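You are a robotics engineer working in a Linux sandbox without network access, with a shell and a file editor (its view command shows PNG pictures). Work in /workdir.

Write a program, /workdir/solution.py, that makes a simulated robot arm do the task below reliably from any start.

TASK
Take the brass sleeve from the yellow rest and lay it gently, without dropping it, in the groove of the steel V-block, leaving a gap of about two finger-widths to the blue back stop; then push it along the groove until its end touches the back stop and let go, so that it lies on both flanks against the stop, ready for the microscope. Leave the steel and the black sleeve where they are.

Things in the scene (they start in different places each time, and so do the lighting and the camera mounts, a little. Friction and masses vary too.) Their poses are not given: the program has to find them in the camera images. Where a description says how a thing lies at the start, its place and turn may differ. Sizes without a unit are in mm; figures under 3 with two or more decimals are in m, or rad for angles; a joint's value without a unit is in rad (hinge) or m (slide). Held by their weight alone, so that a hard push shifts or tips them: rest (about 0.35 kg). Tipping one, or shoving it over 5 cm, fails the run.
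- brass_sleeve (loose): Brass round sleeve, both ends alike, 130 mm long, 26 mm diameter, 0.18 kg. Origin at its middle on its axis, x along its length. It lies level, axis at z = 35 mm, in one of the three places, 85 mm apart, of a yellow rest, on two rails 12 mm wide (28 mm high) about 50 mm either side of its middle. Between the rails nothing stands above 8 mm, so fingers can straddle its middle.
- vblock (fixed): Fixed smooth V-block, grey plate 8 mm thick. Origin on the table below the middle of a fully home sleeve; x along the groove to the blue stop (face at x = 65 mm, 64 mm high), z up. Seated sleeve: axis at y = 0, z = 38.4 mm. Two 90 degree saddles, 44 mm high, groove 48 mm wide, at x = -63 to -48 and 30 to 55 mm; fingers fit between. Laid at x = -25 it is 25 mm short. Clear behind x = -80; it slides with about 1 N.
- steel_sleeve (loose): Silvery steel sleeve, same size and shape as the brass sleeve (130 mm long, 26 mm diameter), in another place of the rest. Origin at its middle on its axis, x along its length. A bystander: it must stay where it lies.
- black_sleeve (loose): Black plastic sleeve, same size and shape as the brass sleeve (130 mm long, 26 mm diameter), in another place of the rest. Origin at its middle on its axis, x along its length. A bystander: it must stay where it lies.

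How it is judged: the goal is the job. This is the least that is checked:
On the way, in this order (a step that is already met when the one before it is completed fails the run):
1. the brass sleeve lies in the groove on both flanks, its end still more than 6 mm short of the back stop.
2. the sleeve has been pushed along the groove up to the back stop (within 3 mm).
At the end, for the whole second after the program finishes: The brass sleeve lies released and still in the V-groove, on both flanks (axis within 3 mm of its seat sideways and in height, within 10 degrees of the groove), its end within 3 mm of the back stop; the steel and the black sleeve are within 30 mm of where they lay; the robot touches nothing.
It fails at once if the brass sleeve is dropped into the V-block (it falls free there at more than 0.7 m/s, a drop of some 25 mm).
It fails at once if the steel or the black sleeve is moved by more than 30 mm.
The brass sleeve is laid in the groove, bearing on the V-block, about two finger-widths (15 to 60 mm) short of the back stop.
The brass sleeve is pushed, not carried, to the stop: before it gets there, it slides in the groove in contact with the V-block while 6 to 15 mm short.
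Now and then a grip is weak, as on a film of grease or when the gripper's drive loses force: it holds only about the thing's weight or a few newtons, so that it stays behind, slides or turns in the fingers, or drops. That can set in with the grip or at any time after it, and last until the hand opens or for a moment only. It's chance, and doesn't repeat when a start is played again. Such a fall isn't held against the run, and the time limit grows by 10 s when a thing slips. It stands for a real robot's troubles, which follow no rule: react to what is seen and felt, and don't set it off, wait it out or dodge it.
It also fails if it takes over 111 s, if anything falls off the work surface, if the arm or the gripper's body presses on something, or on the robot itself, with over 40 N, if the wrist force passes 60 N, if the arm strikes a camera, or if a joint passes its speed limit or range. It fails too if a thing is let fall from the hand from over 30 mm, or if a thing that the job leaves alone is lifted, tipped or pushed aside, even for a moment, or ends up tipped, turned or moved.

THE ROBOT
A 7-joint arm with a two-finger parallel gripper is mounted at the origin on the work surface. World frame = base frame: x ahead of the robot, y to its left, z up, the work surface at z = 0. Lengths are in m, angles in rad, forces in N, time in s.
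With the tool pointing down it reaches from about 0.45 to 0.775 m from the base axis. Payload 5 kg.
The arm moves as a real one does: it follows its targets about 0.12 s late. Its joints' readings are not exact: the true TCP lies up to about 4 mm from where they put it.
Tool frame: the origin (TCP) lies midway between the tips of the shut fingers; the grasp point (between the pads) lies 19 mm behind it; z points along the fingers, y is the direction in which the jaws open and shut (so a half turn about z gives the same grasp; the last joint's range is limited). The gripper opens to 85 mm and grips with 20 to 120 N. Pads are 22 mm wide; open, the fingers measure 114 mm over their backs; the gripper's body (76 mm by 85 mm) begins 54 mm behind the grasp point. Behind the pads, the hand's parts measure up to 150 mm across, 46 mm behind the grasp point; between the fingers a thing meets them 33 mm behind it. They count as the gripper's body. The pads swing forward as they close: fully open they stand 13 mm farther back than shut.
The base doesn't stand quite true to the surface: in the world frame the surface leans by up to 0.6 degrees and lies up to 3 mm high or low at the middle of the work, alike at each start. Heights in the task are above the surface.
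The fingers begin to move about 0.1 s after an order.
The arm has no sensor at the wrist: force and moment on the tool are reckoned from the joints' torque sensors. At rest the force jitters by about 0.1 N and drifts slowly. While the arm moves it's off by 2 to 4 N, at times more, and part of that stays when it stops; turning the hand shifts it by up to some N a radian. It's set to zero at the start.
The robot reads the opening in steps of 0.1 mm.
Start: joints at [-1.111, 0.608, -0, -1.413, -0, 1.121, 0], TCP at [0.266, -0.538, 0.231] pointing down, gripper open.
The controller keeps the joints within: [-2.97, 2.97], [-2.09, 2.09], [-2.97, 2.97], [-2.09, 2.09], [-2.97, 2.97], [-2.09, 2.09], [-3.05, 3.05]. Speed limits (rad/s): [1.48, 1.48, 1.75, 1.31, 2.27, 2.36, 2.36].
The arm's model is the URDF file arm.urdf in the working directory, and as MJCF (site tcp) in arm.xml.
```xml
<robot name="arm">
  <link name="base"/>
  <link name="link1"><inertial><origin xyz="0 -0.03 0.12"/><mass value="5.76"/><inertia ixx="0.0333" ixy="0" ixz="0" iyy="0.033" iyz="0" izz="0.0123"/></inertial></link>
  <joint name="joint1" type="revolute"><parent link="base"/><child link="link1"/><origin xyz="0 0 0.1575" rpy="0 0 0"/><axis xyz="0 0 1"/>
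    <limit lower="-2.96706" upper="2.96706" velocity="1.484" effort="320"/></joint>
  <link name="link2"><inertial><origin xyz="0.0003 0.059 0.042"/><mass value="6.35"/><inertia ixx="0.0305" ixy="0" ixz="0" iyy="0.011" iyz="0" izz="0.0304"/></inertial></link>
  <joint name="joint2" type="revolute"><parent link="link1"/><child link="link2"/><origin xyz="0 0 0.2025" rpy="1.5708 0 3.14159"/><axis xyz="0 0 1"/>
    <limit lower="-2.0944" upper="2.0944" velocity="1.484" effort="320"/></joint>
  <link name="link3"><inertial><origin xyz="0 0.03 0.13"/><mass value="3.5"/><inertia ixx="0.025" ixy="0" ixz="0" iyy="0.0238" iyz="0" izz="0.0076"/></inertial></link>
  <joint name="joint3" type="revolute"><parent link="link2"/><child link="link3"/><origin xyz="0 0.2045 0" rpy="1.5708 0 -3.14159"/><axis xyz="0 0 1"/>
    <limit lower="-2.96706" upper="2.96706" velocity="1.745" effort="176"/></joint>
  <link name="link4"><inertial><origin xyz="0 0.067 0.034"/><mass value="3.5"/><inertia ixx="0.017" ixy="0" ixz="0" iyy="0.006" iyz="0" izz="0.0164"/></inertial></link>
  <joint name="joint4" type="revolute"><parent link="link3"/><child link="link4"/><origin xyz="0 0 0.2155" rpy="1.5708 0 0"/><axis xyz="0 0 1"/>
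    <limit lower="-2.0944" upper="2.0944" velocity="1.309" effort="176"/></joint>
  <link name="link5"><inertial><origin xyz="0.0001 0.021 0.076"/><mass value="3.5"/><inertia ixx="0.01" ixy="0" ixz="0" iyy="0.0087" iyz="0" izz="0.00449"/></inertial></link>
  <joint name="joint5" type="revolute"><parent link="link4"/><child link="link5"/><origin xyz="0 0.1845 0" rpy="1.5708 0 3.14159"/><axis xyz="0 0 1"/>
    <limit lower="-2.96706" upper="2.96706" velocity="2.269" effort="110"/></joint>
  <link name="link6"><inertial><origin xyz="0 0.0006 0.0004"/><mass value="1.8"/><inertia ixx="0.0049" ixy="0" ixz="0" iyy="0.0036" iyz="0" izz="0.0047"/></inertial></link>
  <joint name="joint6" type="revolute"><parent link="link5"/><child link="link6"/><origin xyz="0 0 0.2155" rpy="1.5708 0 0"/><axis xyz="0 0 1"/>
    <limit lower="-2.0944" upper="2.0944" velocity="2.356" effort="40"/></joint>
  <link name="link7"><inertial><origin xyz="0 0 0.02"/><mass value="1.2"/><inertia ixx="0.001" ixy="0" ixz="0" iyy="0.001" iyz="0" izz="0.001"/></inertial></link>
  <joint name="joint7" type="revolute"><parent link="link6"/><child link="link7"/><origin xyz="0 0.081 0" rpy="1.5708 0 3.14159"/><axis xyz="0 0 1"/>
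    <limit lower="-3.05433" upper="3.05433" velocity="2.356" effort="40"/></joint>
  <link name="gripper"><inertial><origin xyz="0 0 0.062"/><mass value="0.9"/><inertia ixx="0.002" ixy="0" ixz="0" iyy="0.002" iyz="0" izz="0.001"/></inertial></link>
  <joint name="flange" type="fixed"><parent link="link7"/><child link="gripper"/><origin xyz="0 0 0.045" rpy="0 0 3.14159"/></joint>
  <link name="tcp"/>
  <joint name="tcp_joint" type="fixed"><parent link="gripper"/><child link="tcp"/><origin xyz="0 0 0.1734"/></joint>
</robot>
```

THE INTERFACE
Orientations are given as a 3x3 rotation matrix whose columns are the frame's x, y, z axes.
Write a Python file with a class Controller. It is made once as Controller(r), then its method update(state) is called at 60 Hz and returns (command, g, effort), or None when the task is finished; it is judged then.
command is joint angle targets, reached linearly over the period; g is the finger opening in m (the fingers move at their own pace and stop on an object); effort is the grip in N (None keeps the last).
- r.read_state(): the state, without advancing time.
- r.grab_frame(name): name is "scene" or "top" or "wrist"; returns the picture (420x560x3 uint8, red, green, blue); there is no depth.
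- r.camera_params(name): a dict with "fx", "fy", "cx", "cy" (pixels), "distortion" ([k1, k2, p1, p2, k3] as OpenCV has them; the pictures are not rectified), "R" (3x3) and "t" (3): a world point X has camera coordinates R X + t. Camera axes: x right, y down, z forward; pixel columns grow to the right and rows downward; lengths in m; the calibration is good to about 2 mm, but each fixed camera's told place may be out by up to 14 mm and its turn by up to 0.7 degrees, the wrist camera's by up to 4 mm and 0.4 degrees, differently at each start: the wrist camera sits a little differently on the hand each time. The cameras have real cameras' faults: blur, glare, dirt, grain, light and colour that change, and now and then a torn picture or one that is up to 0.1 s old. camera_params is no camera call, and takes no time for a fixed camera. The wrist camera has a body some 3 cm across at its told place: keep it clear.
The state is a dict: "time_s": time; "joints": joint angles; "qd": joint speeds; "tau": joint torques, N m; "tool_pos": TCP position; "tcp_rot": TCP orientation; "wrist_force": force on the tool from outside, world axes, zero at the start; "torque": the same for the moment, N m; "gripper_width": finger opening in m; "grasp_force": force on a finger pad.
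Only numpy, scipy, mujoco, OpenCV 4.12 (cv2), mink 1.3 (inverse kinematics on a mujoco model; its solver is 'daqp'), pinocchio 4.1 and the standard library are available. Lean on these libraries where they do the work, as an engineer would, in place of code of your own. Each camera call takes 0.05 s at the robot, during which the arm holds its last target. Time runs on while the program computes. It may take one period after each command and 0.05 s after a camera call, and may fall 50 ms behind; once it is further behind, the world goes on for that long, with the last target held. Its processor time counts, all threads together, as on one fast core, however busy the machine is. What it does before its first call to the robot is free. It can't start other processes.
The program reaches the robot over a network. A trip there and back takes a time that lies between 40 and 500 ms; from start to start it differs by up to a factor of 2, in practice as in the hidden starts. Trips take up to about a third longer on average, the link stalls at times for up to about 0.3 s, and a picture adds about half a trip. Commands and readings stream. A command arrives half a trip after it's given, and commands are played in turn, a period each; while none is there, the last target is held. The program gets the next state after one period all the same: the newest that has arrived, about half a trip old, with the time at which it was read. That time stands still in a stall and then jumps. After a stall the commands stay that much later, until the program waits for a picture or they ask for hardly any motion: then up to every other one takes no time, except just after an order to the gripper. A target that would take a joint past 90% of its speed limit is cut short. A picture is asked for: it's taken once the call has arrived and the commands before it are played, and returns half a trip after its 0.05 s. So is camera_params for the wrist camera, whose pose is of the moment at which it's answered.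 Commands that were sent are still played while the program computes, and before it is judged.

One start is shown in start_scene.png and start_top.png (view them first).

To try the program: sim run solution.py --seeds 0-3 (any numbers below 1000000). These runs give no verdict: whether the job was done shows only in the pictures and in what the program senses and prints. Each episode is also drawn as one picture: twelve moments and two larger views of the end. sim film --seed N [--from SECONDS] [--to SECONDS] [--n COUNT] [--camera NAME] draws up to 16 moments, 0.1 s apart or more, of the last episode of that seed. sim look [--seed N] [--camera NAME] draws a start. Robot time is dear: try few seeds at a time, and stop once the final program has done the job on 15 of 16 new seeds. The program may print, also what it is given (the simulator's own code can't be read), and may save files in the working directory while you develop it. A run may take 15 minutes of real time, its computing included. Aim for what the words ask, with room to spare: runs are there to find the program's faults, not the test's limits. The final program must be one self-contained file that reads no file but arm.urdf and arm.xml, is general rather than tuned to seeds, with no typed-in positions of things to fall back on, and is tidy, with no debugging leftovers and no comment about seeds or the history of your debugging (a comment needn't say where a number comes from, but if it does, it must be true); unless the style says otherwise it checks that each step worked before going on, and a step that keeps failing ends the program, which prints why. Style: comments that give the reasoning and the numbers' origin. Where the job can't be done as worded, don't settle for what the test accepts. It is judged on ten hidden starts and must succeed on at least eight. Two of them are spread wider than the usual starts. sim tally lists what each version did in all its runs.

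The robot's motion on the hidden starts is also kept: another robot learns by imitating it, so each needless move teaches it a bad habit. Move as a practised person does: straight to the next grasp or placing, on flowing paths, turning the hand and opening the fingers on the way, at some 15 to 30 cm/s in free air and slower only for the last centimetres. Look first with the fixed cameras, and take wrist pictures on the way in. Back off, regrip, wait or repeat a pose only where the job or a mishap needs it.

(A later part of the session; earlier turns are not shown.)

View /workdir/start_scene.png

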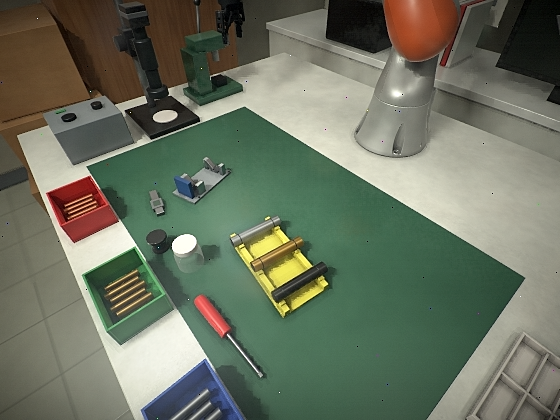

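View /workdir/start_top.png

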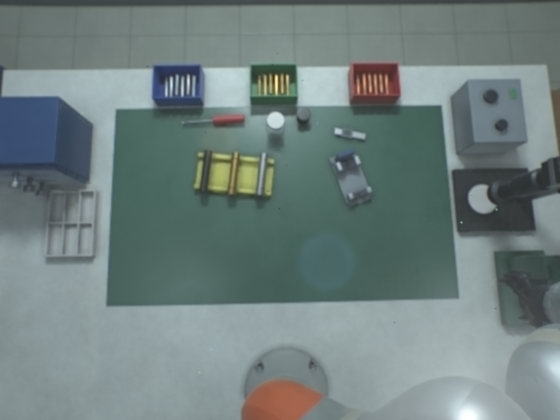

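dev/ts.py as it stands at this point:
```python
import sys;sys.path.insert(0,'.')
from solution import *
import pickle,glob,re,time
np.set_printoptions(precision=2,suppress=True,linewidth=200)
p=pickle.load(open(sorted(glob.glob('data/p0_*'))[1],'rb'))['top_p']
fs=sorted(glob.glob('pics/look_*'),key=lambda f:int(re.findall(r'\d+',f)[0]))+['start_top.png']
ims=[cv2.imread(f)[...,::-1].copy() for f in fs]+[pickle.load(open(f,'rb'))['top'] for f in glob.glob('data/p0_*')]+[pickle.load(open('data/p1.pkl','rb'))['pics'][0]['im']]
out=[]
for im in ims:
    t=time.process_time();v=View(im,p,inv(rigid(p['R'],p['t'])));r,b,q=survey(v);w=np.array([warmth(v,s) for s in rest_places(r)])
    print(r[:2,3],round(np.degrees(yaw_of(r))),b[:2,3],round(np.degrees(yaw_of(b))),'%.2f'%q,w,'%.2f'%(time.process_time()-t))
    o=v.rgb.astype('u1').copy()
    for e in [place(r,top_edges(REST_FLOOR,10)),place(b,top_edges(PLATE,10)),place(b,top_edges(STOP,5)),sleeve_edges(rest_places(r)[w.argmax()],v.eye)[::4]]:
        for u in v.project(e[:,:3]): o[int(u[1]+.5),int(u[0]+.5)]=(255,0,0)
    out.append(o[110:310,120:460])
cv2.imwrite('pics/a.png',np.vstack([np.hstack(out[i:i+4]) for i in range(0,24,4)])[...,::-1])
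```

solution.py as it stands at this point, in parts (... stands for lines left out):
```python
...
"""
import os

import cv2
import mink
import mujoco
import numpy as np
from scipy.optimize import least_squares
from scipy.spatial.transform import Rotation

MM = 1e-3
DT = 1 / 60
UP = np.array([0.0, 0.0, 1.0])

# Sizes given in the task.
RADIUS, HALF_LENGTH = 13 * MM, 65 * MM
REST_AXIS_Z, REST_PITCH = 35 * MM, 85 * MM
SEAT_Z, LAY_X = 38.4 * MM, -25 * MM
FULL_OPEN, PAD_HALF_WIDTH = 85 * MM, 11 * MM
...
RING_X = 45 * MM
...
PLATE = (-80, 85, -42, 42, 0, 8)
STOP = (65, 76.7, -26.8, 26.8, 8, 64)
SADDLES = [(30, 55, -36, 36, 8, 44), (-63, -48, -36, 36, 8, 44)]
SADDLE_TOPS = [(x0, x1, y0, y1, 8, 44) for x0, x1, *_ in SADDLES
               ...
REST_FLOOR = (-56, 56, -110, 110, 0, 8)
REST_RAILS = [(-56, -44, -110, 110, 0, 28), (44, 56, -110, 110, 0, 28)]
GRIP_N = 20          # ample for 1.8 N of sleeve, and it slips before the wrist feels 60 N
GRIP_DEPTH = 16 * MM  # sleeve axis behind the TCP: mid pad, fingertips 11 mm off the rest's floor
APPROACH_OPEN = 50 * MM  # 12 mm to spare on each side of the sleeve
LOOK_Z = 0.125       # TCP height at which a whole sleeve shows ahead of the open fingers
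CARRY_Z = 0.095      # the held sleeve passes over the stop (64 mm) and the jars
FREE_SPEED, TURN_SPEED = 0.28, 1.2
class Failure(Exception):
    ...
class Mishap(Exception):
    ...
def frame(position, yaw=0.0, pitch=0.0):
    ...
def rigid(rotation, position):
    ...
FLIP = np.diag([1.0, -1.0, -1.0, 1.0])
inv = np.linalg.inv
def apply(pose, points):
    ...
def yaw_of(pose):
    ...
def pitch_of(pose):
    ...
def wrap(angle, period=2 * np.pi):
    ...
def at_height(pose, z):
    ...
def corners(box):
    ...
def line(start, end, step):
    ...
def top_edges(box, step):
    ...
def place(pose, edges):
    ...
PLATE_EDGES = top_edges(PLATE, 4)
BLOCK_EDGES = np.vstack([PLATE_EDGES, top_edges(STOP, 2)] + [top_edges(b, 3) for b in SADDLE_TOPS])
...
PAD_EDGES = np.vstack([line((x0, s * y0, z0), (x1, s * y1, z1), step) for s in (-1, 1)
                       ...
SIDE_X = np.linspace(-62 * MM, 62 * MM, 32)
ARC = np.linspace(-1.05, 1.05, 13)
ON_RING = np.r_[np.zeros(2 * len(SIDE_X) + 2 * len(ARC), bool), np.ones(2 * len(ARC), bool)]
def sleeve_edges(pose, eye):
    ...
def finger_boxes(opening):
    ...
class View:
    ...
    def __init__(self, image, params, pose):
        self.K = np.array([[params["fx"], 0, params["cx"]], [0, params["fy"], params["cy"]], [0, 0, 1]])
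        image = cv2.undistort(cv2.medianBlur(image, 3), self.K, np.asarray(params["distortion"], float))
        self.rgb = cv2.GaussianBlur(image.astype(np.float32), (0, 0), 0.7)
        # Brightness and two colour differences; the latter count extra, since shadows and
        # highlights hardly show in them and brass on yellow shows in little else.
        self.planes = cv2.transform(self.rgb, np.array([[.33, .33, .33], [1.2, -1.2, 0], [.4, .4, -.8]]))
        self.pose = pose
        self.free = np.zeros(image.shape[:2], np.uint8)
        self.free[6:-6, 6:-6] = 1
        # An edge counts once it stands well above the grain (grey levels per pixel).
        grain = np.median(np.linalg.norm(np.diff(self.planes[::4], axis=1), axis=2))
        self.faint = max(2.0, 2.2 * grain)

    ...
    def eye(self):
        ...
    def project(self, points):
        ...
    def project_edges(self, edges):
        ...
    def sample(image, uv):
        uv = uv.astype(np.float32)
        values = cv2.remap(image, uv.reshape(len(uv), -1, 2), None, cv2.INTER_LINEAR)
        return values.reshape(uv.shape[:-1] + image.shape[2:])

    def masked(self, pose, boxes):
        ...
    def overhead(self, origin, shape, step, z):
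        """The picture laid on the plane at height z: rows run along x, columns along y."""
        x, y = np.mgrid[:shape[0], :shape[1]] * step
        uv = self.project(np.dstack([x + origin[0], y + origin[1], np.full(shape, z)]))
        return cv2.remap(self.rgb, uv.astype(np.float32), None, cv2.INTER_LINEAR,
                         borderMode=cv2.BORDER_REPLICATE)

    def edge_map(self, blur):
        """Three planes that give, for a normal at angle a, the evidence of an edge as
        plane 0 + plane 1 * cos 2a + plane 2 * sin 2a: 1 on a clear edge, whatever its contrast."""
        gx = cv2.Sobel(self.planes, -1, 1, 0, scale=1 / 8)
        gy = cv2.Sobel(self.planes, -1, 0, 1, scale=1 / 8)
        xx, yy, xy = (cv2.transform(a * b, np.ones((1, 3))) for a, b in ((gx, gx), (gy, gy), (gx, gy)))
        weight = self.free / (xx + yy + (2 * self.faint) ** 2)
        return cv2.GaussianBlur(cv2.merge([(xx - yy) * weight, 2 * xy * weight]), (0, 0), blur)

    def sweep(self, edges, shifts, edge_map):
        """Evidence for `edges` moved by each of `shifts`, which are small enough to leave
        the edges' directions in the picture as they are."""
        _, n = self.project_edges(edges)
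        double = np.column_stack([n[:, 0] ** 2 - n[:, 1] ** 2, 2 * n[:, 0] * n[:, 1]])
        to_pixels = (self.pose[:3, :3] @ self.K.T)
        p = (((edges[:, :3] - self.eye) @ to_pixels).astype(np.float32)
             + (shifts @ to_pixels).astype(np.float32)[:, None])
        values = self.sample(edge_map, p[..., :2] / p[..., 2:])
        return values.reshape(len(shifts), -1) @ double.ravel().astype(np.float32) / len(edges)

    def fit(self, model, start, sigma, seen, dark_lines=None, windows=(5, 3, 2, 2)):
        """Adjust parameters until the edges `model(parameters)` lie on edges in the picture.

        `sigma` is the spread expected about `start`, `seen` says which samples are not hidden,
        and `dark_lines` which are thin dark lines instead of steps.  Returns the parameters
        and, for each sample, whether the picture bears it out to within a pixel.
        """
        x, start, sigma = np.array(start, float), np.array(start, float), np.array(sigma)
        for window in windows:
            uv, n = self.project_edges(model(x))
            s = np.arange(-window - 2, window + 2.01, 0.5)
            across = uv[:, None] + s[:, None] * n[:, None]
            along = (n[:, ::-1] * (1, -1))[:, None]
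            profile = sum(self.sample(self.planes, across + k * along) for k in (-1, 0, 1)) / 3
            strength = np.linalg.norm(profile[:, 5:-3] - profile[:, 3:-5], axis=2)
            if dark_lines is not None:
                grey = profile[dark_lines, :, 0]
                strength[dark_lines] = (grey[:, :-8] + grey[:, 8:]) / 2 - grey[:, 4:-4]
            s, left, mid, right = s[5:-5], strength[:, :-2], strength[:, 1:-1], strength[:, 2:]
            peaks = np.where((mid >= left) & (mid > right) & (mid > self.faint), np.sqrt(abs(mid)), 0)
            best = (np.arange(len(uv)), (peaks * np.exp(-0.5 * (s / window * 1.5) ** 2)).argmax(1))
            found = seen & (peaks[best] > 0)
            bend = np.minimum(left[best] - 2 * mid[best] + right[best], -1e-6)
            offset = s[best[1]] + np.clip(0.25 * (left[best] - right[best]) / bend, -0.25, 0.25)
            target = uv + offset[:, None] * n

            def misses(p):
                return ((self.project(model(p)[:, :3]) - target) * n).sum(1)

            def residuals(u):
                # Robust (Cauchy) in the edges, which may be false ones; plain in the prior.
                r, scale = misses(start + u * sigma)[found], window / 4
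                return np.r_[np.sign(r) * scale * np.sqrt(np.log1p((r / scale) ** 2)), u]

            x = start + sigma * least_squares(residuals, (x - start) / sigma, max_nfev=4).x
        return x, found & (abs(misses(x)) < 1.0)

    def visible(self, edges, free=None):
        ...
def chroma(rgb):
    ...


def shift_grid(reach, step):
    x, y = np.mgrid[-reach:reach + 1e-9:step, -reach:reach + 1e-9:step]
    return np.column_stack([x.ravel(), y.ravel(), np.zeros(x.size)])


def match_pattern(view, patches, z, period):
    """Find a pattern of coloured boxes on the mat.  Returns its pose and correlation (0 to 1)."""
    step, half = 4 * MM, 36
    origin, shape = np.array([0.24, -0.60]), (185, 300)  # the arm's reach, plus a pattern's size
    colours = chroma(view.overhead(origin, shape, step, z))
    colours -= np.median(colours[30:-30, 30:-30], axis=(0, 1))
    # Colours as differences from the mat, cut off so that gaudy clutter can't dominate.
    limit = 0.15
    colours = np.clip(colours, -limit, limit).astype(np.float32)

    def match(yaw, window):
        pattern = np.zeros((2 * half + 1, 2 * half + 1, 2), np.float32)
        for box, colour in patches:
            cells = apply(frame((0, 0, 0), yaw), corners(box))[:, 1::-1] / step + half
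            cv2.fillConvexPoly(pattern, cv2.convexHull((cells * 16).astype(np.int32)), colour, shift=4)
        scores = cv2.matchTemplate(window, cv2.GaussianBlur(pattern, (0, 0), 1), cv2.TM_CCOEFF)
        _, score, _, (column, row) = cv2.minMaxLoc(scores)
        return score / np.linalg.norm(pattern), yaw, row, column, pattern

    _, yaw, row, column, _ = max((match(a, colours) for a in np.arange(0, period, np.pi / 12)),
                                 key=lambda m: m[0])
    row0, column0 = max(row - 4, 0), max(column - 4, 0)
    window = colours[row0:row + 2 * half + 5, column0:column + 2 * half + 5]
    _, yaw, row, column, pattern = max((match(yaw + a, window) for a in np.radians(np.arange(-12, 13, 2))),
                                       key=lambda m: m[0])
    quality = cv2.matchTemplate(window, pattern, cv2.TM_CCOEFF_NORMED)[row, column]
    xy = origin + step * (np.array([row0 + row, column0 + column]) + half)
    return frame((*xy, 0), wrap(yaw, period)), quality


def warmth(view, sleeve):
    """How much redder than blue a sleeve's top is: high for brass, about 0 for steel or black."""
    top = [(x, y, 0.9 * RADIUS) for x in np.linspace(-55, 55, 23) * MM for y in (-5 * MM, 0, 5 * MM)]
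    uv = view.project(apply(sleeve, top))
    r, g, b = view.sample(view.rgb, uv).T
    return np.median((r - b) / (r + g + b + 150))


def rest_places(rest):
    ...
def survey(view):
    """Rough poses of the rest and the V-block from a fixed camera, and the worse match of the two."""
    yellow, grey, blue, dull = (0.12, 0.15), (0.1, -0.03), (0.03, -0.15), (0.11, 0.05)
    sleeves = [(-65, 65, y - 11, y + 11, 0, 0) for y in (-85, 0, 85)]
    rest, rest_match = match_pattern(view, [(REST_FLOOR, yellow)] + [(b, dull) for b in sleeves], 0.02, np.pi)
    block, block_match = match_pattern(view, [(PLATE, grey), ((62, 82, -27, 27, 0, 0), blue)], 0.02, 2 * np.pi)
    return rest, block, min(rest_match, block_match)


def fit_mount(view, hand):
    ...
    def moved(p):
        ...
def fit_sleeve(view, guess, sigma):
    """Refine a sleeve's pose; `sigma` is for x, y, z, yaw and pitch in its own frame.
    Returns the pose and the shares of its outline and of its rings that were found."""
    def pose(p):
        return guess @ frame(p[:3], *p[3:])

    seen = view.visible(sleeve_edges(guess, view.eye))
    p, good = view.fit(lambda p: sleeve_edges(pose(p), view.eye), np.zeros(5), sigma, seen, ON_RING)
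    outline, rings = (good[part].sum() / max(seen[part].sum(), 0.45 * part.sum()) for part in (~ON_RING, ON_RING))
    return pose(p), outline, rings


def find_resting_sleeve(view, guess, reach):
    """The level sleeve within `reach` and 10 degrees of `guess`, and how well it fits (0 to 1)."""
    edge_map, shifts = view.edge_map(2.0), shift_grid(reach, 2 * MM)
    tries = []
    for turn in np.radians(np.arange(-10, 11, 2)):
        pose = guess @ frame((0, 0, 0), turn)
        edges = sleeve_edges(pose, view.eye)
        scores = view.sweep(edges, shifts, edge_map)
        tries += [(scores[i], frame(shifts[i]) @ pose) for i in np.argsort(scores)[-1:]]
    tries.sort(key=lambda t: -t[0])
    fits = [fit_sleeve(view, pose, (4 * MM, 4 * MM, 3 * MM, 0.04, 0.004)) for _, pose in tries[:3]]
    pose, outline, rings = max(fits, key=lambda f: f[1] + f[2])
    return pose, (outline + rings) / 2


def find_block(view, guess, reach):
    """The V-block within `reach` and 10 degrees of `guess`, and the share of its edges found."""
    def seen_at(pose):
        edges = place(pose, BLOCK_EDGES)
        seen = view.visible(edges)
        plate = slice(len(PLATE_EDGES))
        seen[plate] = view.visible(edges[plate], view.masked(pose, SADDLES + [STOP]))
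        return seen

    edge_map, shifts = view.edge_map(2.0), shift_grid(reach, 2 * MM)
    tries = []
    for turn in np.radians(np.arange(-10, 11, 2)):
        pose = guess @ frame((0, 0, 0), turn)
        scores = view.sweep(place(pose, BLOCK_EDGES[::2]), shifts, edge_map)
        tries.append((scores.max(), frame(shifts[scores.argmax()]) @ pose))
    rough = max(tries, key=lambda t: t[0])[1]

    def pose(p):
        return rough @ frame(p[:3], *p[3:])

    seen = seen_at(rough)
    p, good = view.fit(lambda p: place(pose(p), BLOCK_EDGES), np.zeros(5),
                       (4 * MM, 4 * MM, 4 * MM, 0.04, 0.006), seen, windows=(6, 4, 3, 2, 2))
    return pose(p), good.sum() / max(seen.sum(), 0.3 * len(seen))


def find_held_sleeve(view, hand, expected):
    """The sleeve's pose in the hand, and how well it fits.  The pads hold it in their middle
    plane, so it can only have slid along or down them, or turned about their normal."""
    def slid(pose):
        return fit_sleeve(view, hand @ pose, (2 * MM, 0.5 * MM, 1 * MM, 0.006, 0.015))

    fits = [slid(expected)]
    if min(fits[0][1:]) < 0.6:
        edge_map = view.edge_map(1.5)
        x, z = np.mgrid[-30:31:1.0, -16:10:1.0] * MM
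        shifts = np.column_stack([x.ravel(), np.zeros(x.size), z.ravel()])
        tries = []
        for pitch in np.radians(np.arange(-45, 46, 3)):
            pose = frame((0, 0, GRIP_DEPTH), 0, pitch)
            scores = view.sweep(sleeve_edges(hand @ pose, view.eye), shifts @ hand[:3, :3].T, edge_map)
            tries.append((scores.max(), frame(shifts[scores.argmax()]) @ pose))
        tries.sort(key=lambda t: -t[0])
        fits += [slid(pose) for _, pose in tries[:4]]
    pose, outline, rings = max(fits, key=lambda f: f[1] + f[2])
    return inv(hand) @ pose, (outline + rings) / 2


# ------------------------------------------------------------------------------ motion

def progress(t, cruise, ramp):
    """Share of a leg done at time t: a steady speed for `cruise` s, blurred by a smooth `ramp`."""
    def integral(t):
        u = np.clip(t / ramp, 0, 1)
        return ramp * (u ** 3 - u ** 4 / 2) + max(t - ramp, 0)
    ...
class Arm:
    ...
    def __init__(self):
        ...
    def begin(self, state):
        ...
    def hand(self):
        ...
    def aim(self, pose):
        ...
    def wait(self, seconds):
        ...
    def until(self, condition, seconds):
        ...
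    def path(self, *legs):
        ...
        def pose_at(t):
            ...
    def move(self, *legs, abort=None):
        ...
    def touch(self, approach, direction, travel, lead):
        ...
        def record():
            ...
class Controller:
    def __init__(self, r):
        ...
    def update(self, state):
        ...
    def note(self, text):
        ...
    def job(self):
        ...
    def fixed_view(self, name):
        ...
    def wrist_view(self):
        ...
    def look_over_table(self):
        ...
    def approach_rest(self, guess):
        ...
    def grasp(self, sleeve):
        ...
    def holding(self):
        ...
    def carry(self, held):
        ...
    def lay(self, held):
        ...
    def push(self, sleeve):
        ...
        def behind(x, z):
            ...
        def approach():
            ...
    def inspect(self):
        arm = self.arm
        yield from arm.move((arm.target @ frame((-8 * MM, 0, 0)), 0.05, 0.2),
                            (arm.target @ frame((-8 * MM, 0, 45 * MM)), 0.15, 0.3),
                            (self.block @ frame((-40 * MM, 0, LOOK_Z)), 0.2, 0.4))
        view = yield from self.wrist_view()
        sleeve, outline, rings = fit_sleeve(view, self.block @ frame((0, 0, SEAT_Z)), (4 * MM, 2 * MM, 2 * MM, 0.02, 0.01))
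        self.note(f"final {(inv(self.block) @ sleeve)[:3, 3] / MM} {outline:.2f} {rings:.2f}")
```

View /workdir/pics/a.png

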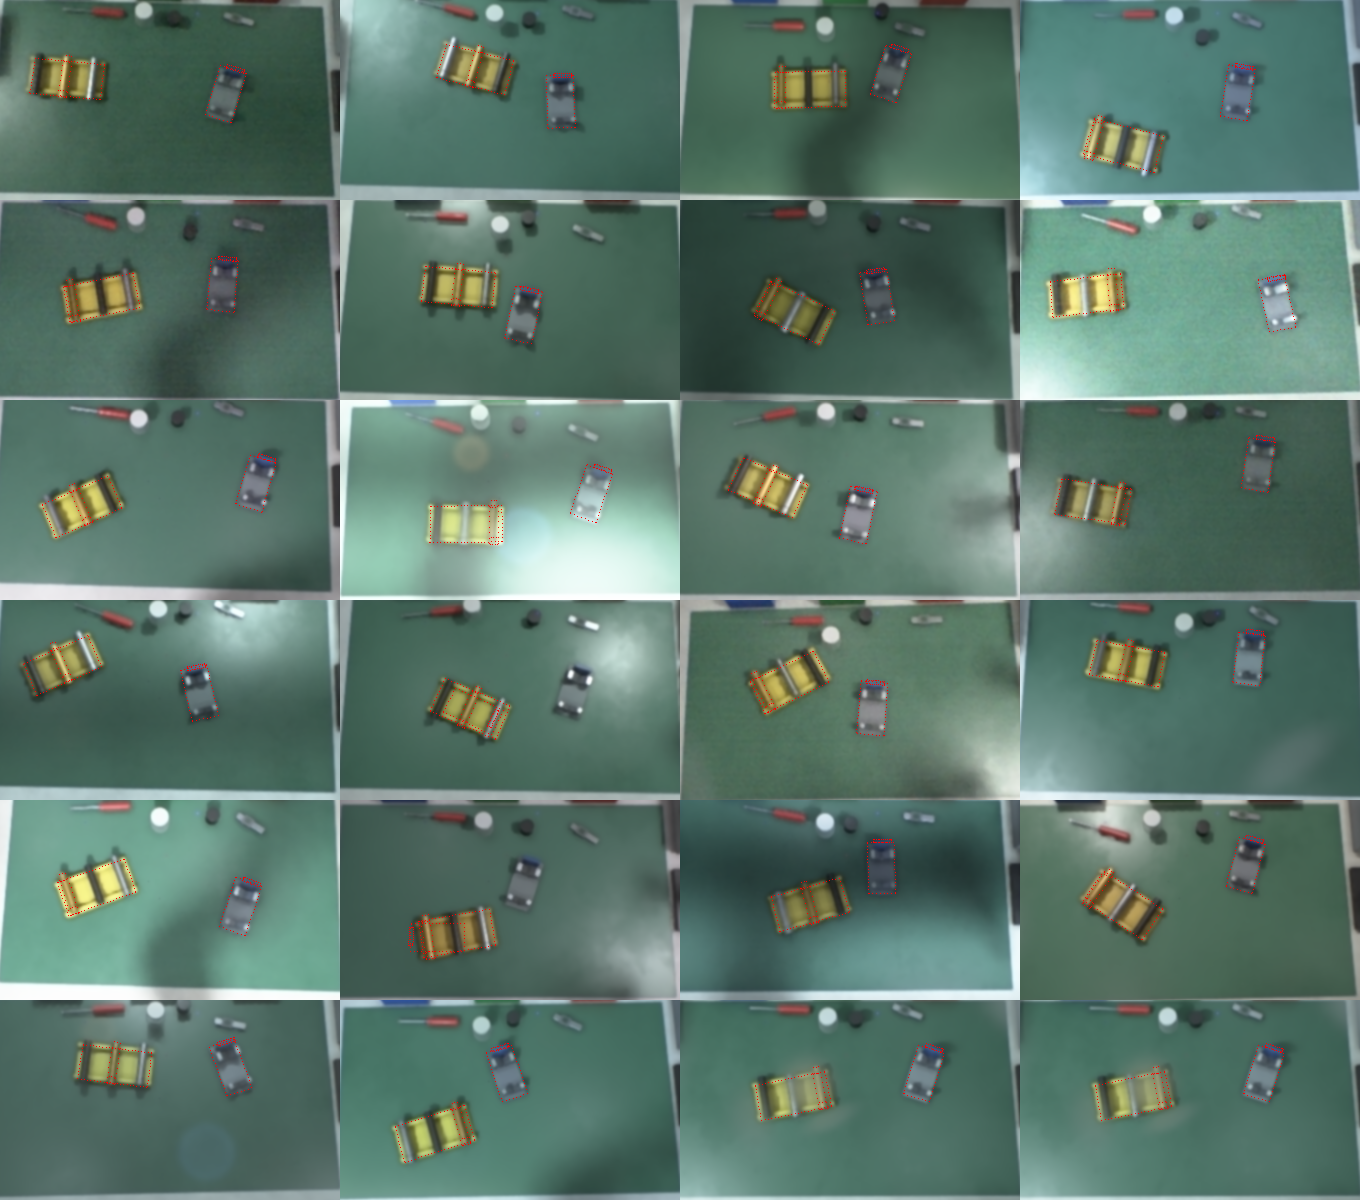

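```bash
cd /workdir; python - <<'E'
s=open('solution.py').read()
s=s.replace("cv2.undistort(cv2.medianBlur(image, 3), self.K","cv2.undistort(image, self.K")
s=s.replace('''def match_pattern(view, patches, z, period):
    """Find a pattern of coloured boxes on the mat.  Returns its pose and correlation (0 to 1)."""''','''def match_pattern(view, patches, period, ignore=None):
    """Find a pattern of coloured boxes on the mat, away from the world points `ignore`.
    Returns its pose and its correlation (0 to 1)."""''')
s=s.replace("view.overhead(origin, shape, step, z))\n    colours -=","view.overhead(origin, shape, step, 0.02))\n    colours -=")
s=s.replace('''astype(np.float32)

    def match(yaw''','''astype(np.float32)
    if ignore is not None:
        cells = (ignore[:, :2] - origin)[:, ::-1] / step
        cv2.fillConvexPoly(colours, cv2.convexHull(cells.astype(np.int32)), (0, 0))

    def match(yaw''')
s=s.replace("for b in sleeves], 0.02, np.pi)","for b in sleeves], np.pi)")
s=s.replace("blue)], 0.02, 2 * np.pi)","blue)], 2 * np.pi,\n                                       ignore=apply(rest, corners((-75, 75, -122, 122, 0, 0))))")
open('solution.py','w').write(s)
E
python dev/ts.py | cut -c1-50; cat > dev/tw.py <<'E'
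import sys;sys.path.insert(0,'.')
from solution import *
import pickle,glob,re,time
np.set_printoptions(precision=2,suppress=True,linewidth=200)
V=pickle.load(open('data/p1.pkl','rb'))['pics'][2:]
V+=[dict(im=d['wrist'],p=d['wrist_p'],st2=d['state']) for d in [pickle.load(open(f,'rb')) for f in sorted(glob.glob('data/p0_*'))]]
out=[]
for k,x in enumerate(V):
    p=x['p'];s=x['st2'];hand=rigid(s['tcp_rot'],s['tool_pos'])@FLIP;t=time.process_time()
    v=View(x['im'],p,inv(rigid(p['R'],p['t'])));E=[]
    if s['gripper_width']>.084:
        m,q=fit_mount(v,hand);dm=m@inv(inv(hand)@v.pose);print(k,'mount',(m-inv(hand)@v.pose)[:3,3]*1e3,yaw_of(dm)*1e3,q,v.faint);E.append(place(hand,PAD_EDGES))
    v.pose=hand@m;v.free=v.masked(hand,finger_boxes(s['gripper_width']))
    if k<4:
        b,q=find_block(v,frame((.64,-.24,0),-.25),.03);print('  block',b[:3,3]*1e3,np.degrees([yaw_of(b),pitch_of(b)]),q);E.append(place(b,BLOCK_EDGES))
    elif k<7:
        for g in[(.58,.06),(.56,.15),(.55,.24)]:
            b,q=find_resting_sleeve(v,frame((*g,.035),.15),.036);print('  sl',b[:3,3]*1e3,np.degrees([yaw_of(b),pitch_of(b)]),q,warmth(v,b));E.append(sleeve_edges(b,v.eye))
    print('  t',time.process_time()-t)
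    o=cv2.resize((v.rgb*(.75+.25*v.free[...,None])).astype('u1'),None,fx=1.5,fy=1.5)
    for e in E:
        for u in v.project(e[:,:3]): cv2.circle(o,tuple(((u*1.5+.25)*8).astype(int).tolist()),7,(255,0,0),-1,shift=3)
    out.append(o)
cv2.imwrite('pics/a.png',np.vstack([np.hstack([out[i],out[j]]) for i,j in[(1,4),(5,8)]])[...,::-1])
E
python dev/tw.py
```

View /workdir/pics/a.png

```text
[0.62 0.3 ] -6 [ 0.56 -0.19] -19 0.84 [-0.    0.13
[0.65 0.09] -15 [ 0.54 -0.18] 0 0.88 [ 0.01  0.12 
[0.58 0.1 ] 0 [ 0.63 -0.15] -19 0.87 [0.02 0.04 0.
[0.41 0.18] -15 [ 0.57 -0.17] -11 0.88 [-0.05 -0.0
[0.56 0.19] 11 [ 0.59 -0.18] -7 0.86 [0.02 0.06 0.
[0.59 0.14] -6 [ 0.5  -0.06] -13 0.87 [0.01 0.14 0
[0.52 0.15] -26 [ 0.56 -0.1 ] 7 0.87 [ 0.02 -0.01 
[0.57 0.3 ] 6 [ 0.53 -0.29] 9 0.86 [0.14 0.   0.03
[0.53 0.25] 24 [ 0.6  -0.29] -19 0.88 [0.03 0.16 0
[0.48 0.12] 0 [ 0.56 -0.27] -21 0.79 [0.06 0.   0.
[0.59 0.24] -24 [ 0.5  -0.04] -13 0.87 [0.01 0.15 
[0.55 0.28] -9 [ 0.66 -0.24] -11 0.84 [ 0.11 -0.  
[0.66 0.32] 24 [ 0.57 -0.11] 11 0.80 [-0.02  0.13 
[0.52 0.11] -22 [ 0.57 -0.22] -21 0.65 [0.   0.14 
[0.61 0.17] 26 [ 0.52 -0.09] -6 0.87 [0.05 0.03 0.
[0.67 0.18] -11 [ 0.68 -0.21] -9 0.82 [ 0.01  0.14
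[0.59 0.21] 19 [ 0.52 -0.24] -21 0.88 [-0.    0.04
[0.45 0.14] 9 [ 0.6  -0.06] -17 0.90 [0.   0.03 0.
[0.54 0.1 ] 15 [ 0.64 -0.12] 0 0.88 [ 0.01  0.12 -
[0.53 0.19] -34 [ 0.66 -0.2 ] -17 0.87 [0.04 0.02 
[0.66 0.15] -8 [ 0.65 -0.21] 17 0.81 [-0.02  0.1  
[0.45 0.21] 17 [ 0.63 -0.01] 17 0.88 [ 0.11  0.   
[0.56 0.16] 11 [ 0.63 -0.25] -19 0.85 [0.06 0.   0
[0.56 0.16] 11 [ 0.63 -0.25] -19 0.85 [0.06 0.   0
0 mount [ 2.1  -0.02 -0.93] -4.180510046169909 0.7628865979381443 2.0
  block [ 618.31 -244.12   -1.39] [-18.84  -0.1 ] 0.9704641350210971
  t 0.455336003
1 mount [ 2.14 -0.05 -0.81] -4.155002385256398 0.7835051546391752 2.0
  block [ 618.04 -244.37   -1.13] [-18.86  -0.04] 0.9356223175965666
  t 0.45147349800000014
2 mount [ 2.04 -0.03 -1.1 ] -4.219751654462881 0.845360824742268 2.0
  block [ 617.56 -245.44   -1.04] [-18.86   0.02] 0.9307359307359307
  t 0.4296316120000001
3 mount [ 2.09 -0.12 -1.1 ] -3.327950881821329 0.8762886597938144 2.0
  block [ 619.47 -245.     -1.82] [-18.84  -0.25] 0.941908713692946
  t 0.4300261609999998
4 mount [ 1.98 -0.02 -1.39] -4.069781872319072 0.865979381443299 2.0
  sl [575.79  62.44  33.22] [16.06 -0.  ] 0.49949392712550605 0.13408263
  sl [547.49 154.91  33.41] [11.56  0.01] 0.9474358974358974 0.00023124556
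  sl [565.66 215.2   35.74] [ 8.01 -0.  ] 0.6175213675213675 0.11601448
  t 0.963162842
  sl [572.59  73.15  33.42] [11.54  0.02] 0.9444444444444444 0.0512853
  sl [546.14 156.63  31.14] [11.5   0.02] 0.9523809523809523 6.0278364e-07
  sl [560.17 210.71  35.79] [11.21 -0.  ] 0.483421052631579 0.057451233
  t 0.5305349450000003
  sl [573.56  71.11  33.23] [12.7  -0.01] 0.5403608736942069 0.016802683
  sl [547.59 153.56  33.89] [11.55 -0.02] 0.9252136752136753 6.52572e-07
  sl [542.18 239.2   33.7 ] [11.5   0.08] 0.7222222222222222 0.0059928927
  t 0.5446636509999996
  t 0.01734085899999993
8 mount [ 1.09 -3.91 -1.32] -3.193827616609917 0.8865979381443299 2.0
  t 0.10527319599999974
9 mount [ 1.72 -0.07 -1.83] -4.153690474236291 0.8762886597938144 2.0
  t 0.19132483799999989
```

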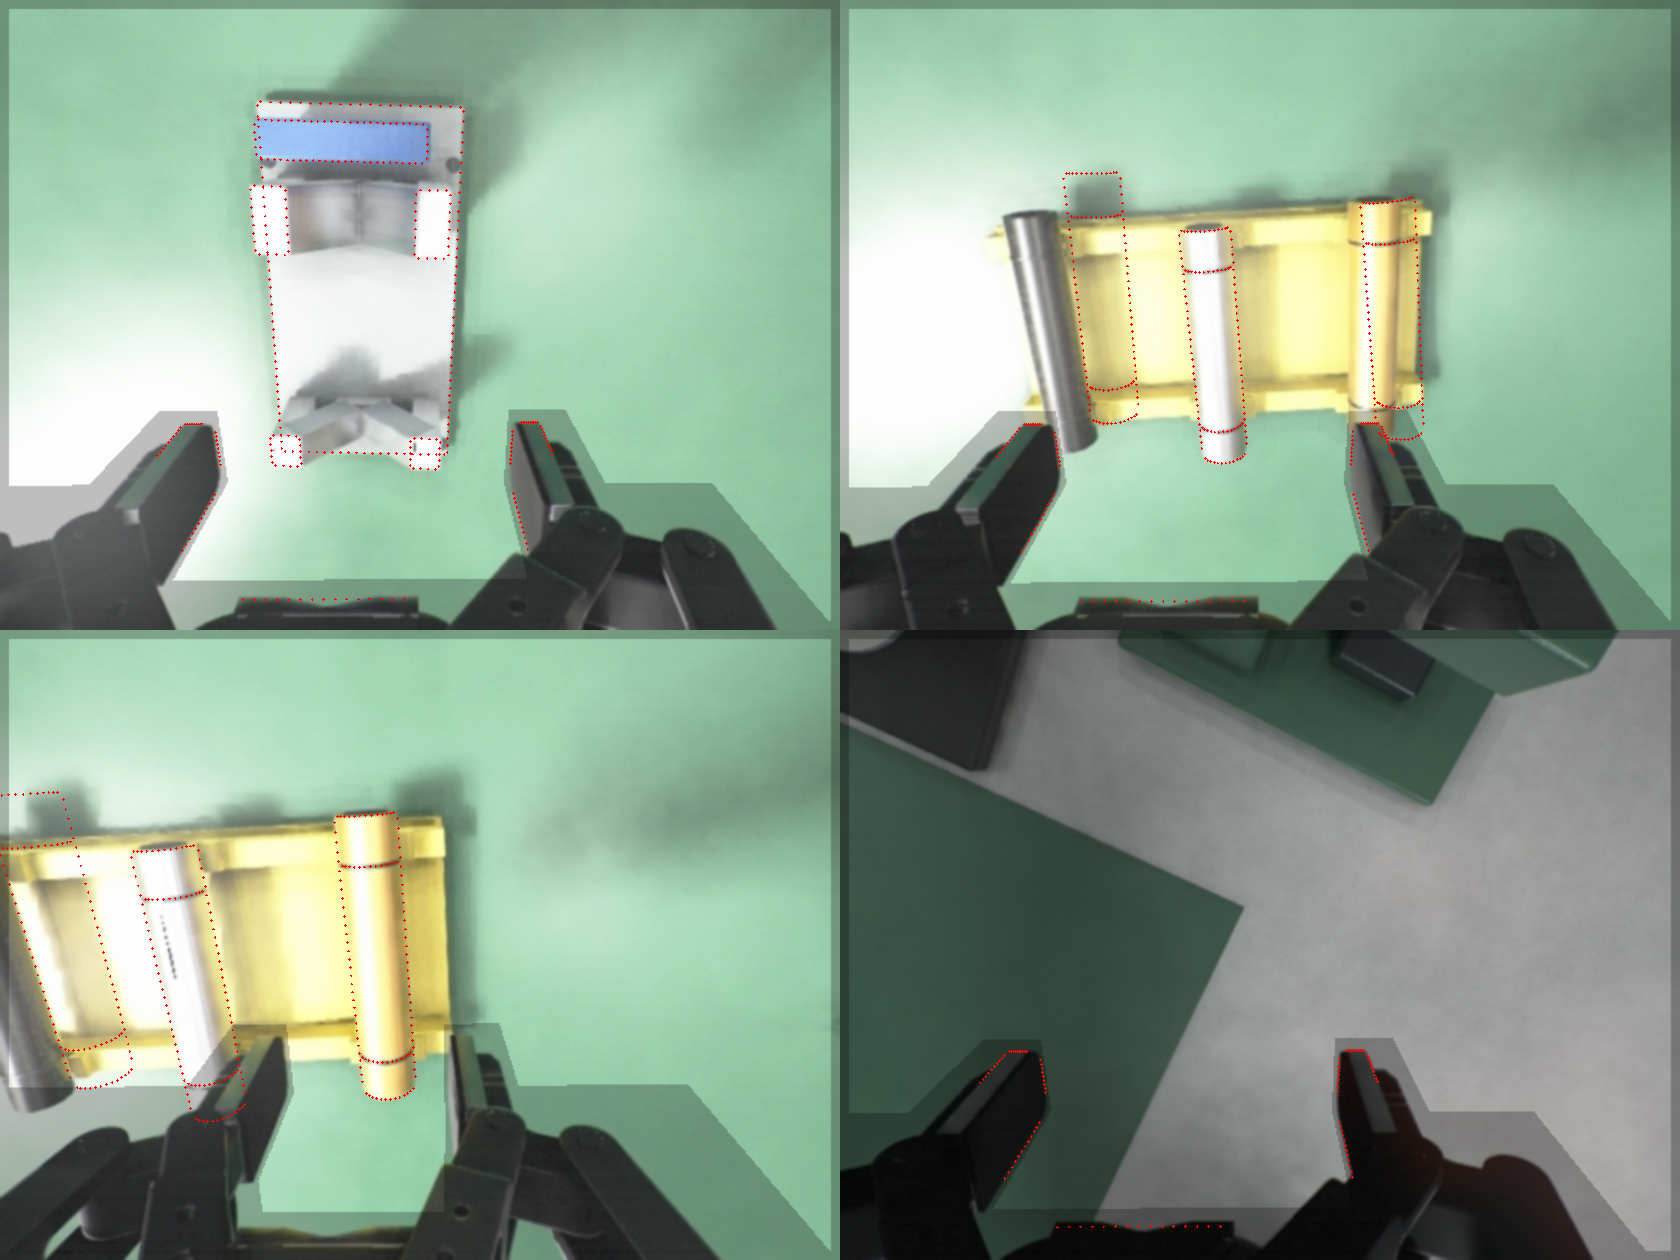

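```bash
cd /workdir; python - <<'E'
s=open('solution.py').read()
a=s.index("    def edge_map(self");b=s.index("    def sweep(")
s=s[:a]+'''    def edge_map(self, blur):
        """Evidence of edges, as the cosine and sine of twice their normal's angle: the pair has
        length 1 on any clear edge, whatever its contrast, and 0 on plain surfaces."""
        gx = cv2.Sobel(self.planes, -1, 1, 0, scale=1 / 8)
        gy = cv2.Sobel(self.planes, -1, 0, 1, scale=1 / 8)
        xx, yy, xy = (cv2.transform(a * b, np.ones((1, 3))) for a, b in ((gx, gx), (gy, gy), (gx, gy)))
        weight = self.free / (xx + yy + (2 * self.faint) ** 2)
        return cv2.GaussianBlur(cv2.merge([(xx - yy) * weight, 2 * xy * weight]), (0, 0), blur)

    def line_map(self, blur):
        """The same for thin dark lines: pixels darker than those 2 pixels off on both sides."""
        grey = self.planes[..., 0]
        depth = []
        for step in ((0, 2), (2, 2), (2, 0), (2, -2)):
            sides = np.minimum(np.roll(grey, step, (0, 1)), np.roll(grey, np.negative(step), (0, 1)))
            d = np.maximum(sides - grey, 0) ** 2
            depth.append(self.free * d / (d + (3 * self.faint) ** 2))
        return 2 * cv2.GaussianBlur(cv2.merge([depth[0] - depth[2], depth[1] - depth[3]]), (0, 0), blur)

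'''+s[b:]
s=s.replace('''        to_pixels = (self.pose[:3, :3] @ self.K.T)
        p = (((edges[:, :3] - self.eye) @ to_pixels).astype(np.float32)
             + (shifts @ to_pixels).astype(np.float32)[:, None])
        values = self.sample(edge_map, p[..., :2] / p[..., 2:])
''','''        to_pixels = self.pose[:3, :3] @ self.K.T
        points, moves = (np.float32(a @ to_pixels).T for a in (edges[:, :3] - self.eye, shifts))
        u, v, w = (points[k] + moves[k][:, None] for k in range(3))
        values = cv2.remap(edge_map, u / w, v / w, cv2.INTER_NEAREST)
''')
s=s.replace("strength[dark_lines] = (grey[:, :-8] + grey[:, 8:]) / 2 - grey[:, 4:-4]","strength[dark_lines] = np.minimum(grey[:, :-8], grey[:, 8:]) - grey[:, 4:-4]")
a=s.index("            def residuals(u)");b=s.index("        return x, found &")
s=s[:a]+'''            # Reweighted least squares on the linearised misses, so that false edges fade out.
            miss = misses(x)
            slopes = np.column_stack([(misses(x + 0.01 * d) - miss) / 0.01 for d in np.diag(sigma)])
            step = np.zeros(len(x))
            for _ in range(4):
                weighted = slopes.T * found / (1 + ((miss + slopes @ step) / (window / 4)) ** 2)
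                step = -np.linalg.solve(weighted @ slopes + np.eye(len(x)), weighted @ miss + (x - start) / sigma)
            x = x + sigma * step
'''+s[b:]
s=s.replace("from scipy.optimize import least_squares\nfrom scipy.spatial.transform import Rotation\n","")
a=s.index("def find_resting_sleeve");b=s.index("def find_block")
s=s[:a]+'''def sweep_sleeve(view, poses, shifts, count):
    """The `count` likeliest distinct sleeve poses among `poses` moved by `shifts`."""
    edge_map, line_map = view.edge_map(1.8), view.line_map(1.8)
    scores = []
    for pose in poses:
        edges = sleeve_edges(pose, view.eye)
        scores.append(view.sweep(edges[~ON_RING][::2], shifts, edge_map)
                      + view.sweep(edges[ON_RING][::2], shifts, line_map))
    scores, best = np.array(scores), []
    for _ in range(count):
        i, j = np.unravel_index(scores.argmax(), scores.shape)
        best.append(frame(shifts[j]) @ poses[i])
        scores[max(i - 1, 0):i + 2, np.linalg.norm(shifts - shifts[j], axis=1) < 3.5 * MM] = -1
    return best


def find_resting_sleeve(view, guess, reach):
    """The level sleeve within `reach` and 8 degrees of `guess`, and how well it fits (0 to 1)."""
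    poses = [guess @ frame((0, 0, 0), turn) for turn in np.radians(np.arange(-8, 9, 2))]
    fits = [fit_sleeve(view, pose, (4 * MM, 4 * MM, 3 * MM, 0.04, 0.004))
            for pose in sweep_sleeve(view, poses, shift_grid(reach, 1.5 * MM), 5)]
    return max(fits, key=lambda f: f[1])


'''+s[b:]
s=s.replace('''    Returns the pose and the shares of its outline and of its rings that were found."""''','''    Returns the pose and how well its outline and its rings were found (0 to 1)."""''')
s=s.replace("return pose(p), outline, rings","return pose(p), np.sqrt(outline * rings)")
a=s.index("    if min(fits[0][1:])");b=s.index("# ------------------------------------------------------------------------------ motion")
s=s[:a]+'''    if fits[0][1] < 0.75:
        x, z = np.mgrid[-30:31:1.0, -16:10:1.0] * MM
        shifts = np.column_stack([x.ravel(), np.zeros(x.size), z.ravel()]) @ hand[:3, :3].T
        poses = [hand @ frame((0, 0, GRIP_DEPTH), 0, pitch) for pitch in np.radians(np.arange(-45, 46, 3))]
        fits += [slid(inv(hand) @ pose) for pose in sweep_sleeve(view, poses, shifts, 6)]
    pose, quality = max(fits, key=lambda f: f[1])
    return inv(hand) @ pose, quality


'''+s[b:]
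s=s.replace("sleeve, outline, rings = fit","sleeve, outline = fit").replace(" {rings:.2f}","")
s=s.replace("np.median((r - b)","np.mean((r - b)").replace("(-5 * MM, 0, 5 * MM)","(-6 * MM, 0, 6 * MM)")
open('solution.py','w').write(s)
E
sed -i 's/^out=\[\]/out=[];cv2.setNumThreads(1)/' dev/tw.py; OMP_NUM_THREADS=1 python dev/tw.py
cat > dev/wrap.py <<'E'

import pickle, time
np.set_printoptions(precision=2,suppress=True,linewidth=200)
class _R:
    def __init__(s,r,c): s.r=r; s.c=c
    def __getattr__(s,n): return getattr(s.r,n)
    def grab_frame(s,n):
        im=s.r.grab_frame(n); s.c._pics.append(dict(n=n,im=im,st=s.r.read_state(),p=s.c.wrist if n=='wrist' else s.r.camera_params(n),mount=s.c.mount,block=s.c.block,rest=s.c.rest)); return im
_C=Controller
class Controller(_C):
    def __init__(s,r):
        s._pics=[];s._log=[];s._notes=[];_C.__init__(s,_R(r,s))
    def note(s,t): s._notes.append((len(s._log),t)); _C.note(s,t)
    def inject(s,out): return out
    def dump(s):
        n='data/r%06d.pkl'%(int(abs(s._pics[0]['p']['t'][0])*1e9)%1000000)
        pickle.dump(dict(pics=s._pics,log=s._log,notes=s._notes,block=s.block,mount=s.mount),open('/workdir/'+n,'wb'));print(n)
    def update(s,st):
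        try: out=_C.update(s,st)
        except Exception:
            s.dump(); raise
        if out is None: s.dump(); return None
        out=s.inject(out)
        s._log.append((st,s.arm.target.copy(),out[1],out[0])); return out
E
cat solution.py dev/wrap.py > dev/run.py; sim run dev/run.py --seeds 0-1
```

```text
0 mount [ 2.1  -0.02 -0.93] -4.144968969970662 0.7628865979381443 2.0
  block [ 618.3  -244.13   -1.38] [-18.83  -0.1 ] 0.9704641350210971
  t 0.064015598
1 mount [ 2.14 -0.04 -0.8 ] -4.0629177899904 0.8144329896907216 2.0
  block [ 618.04 -244.37   -1.12] [-18.86  -0.04] 0.9399141630901288
  t 0.057500525000000025
2 mount [ 2.03 -0.03 -1.11] -4.212712379810016 0.845360824742268 2.0
  block [ 617.56 -245.45   -1.06] [-18.86   0.02] 0.922077922077922
  t 0.04445032000000004
3 mount [ 2.09 -0.12 -1.1 ] -3.348579292660515 0.8762886597938144 2.0
  block [ 619.47 -245.     -1.83] [-18.85  -0.25] 0.946058091286307
  t 0.03907195699999999
4 mount [ 1.97 -0.02 -1.41] -4.061600952934506 0.865979381443299 2.0
  sl [573.13  73.29  33.07] [11.51  0.05] 0.9792364931869324 0.08180702
  sl [547.48 154.91  33.45] [11.57  0.01] 0.9473309334313419 0.003829646
  sl [565.8  217.32  36.52] [11.22  0.01] 0.6201736729460423 0.10201736
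  t 0.18930659400000005
  sl [572.56  73.16  33.38] [11.56  0.02] 0.9428090415820634 0.074929796
  sl [546.15 156.65  31.13] [11.46  0.01] 0.9511897312113419 0.0025780275
  sl [565.83 208.48  33.95] [ 6.37 -0.01] 0.41115918858053496 0.057901215
  t 0.17773810800000012
  sl [573.64  71.16  33.78] [13.56 -0.01] 0.6231440735950913 0.047366012
  sl [547.56 153.56  33.91] [11.55 -0.02] 0.9245003270420485 0.010844116
  sl [542.11 239.2   33.57] [11.54  0.06] 0.5717718748968657 0.008641035
  t 0.17729749900000003
  t 0.005702652000000086
8 mount [ 1.1  -3.91 -1.2 ] -3.1873597141759826 0.8969072164948454 2.0
  t 0.01552929599999997
9 mount [ 1.77 -0.05 -1.69] -4.01079067362556 0.8762886597938144 2.0
  t 0.016690856999999948
seed 0: ran (23.36 s, 0.17 s of it while the program computed)
  peaks (forces smoothed over 0.04 s; joint_speed as a share of its limit): {'wrist_N': 54.62, 'joint_speed': 0.41}
  printed:
      0.3 s  survey 0.85
      5.5 s  mount [ 2.04 -0.05 -1.06] 0.89
      5.5 s  sleeve [572.6   73.29  33.51] [-7.62  0.73 -1.49] 0.98 warm 0.08
     10.5 s  held [ 0.09 -0.14 13.83] [0.03 0.7 ] 0.84
     10.5 s  block [ 618.19 -244.55   -1.5 ] [-2.18  6.72 -0.01] -0.26 0.95
     12.2 s  laid -0.0024855763817096706
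     19.5 s  pushed 0.002283206909814206
     21.8 s  final [ 0.21  0.12 38.48] 0.98
    data/r711292.pkl
seed 1: ran (22.52 s, 0.18 s of it while the program computed)
  peaks (forces smoothed over 0.04 s; joint_speed as a share of its limit): {'wrist_N': 10.56, 'joint_speed': 0.48}
  printed:
      0.2 s  survey 0.88
      5.2 s  mount [ 1.56 -4.   -0.32] 0.89
      5.2 s  sleeve [469.4  143.32  33.18] [  8.55 -15.39  -1.82] 0.98 warm 0.14
      9.7 s  held [-0.49  0.01 15.93] [ 0.14 -0.47] 0.81
      9.7 s  block [627.55  -3.83  -2.21] [-1.   -0.44 -0.39] -0.23 0.88
     12.4 s  laid 0.0012388772823562141
     18.9 s  pushed 0.002488821185586243
     21.0 s  final [ 0.52 -0.18 39.85] 0.93
    data/r879669.pkl
seed 0 drawn, picture: /workdir/pics/film_5_0.png
seed 1 drawn, picture: /workdir/pics/film_5_1.png
2 run
```

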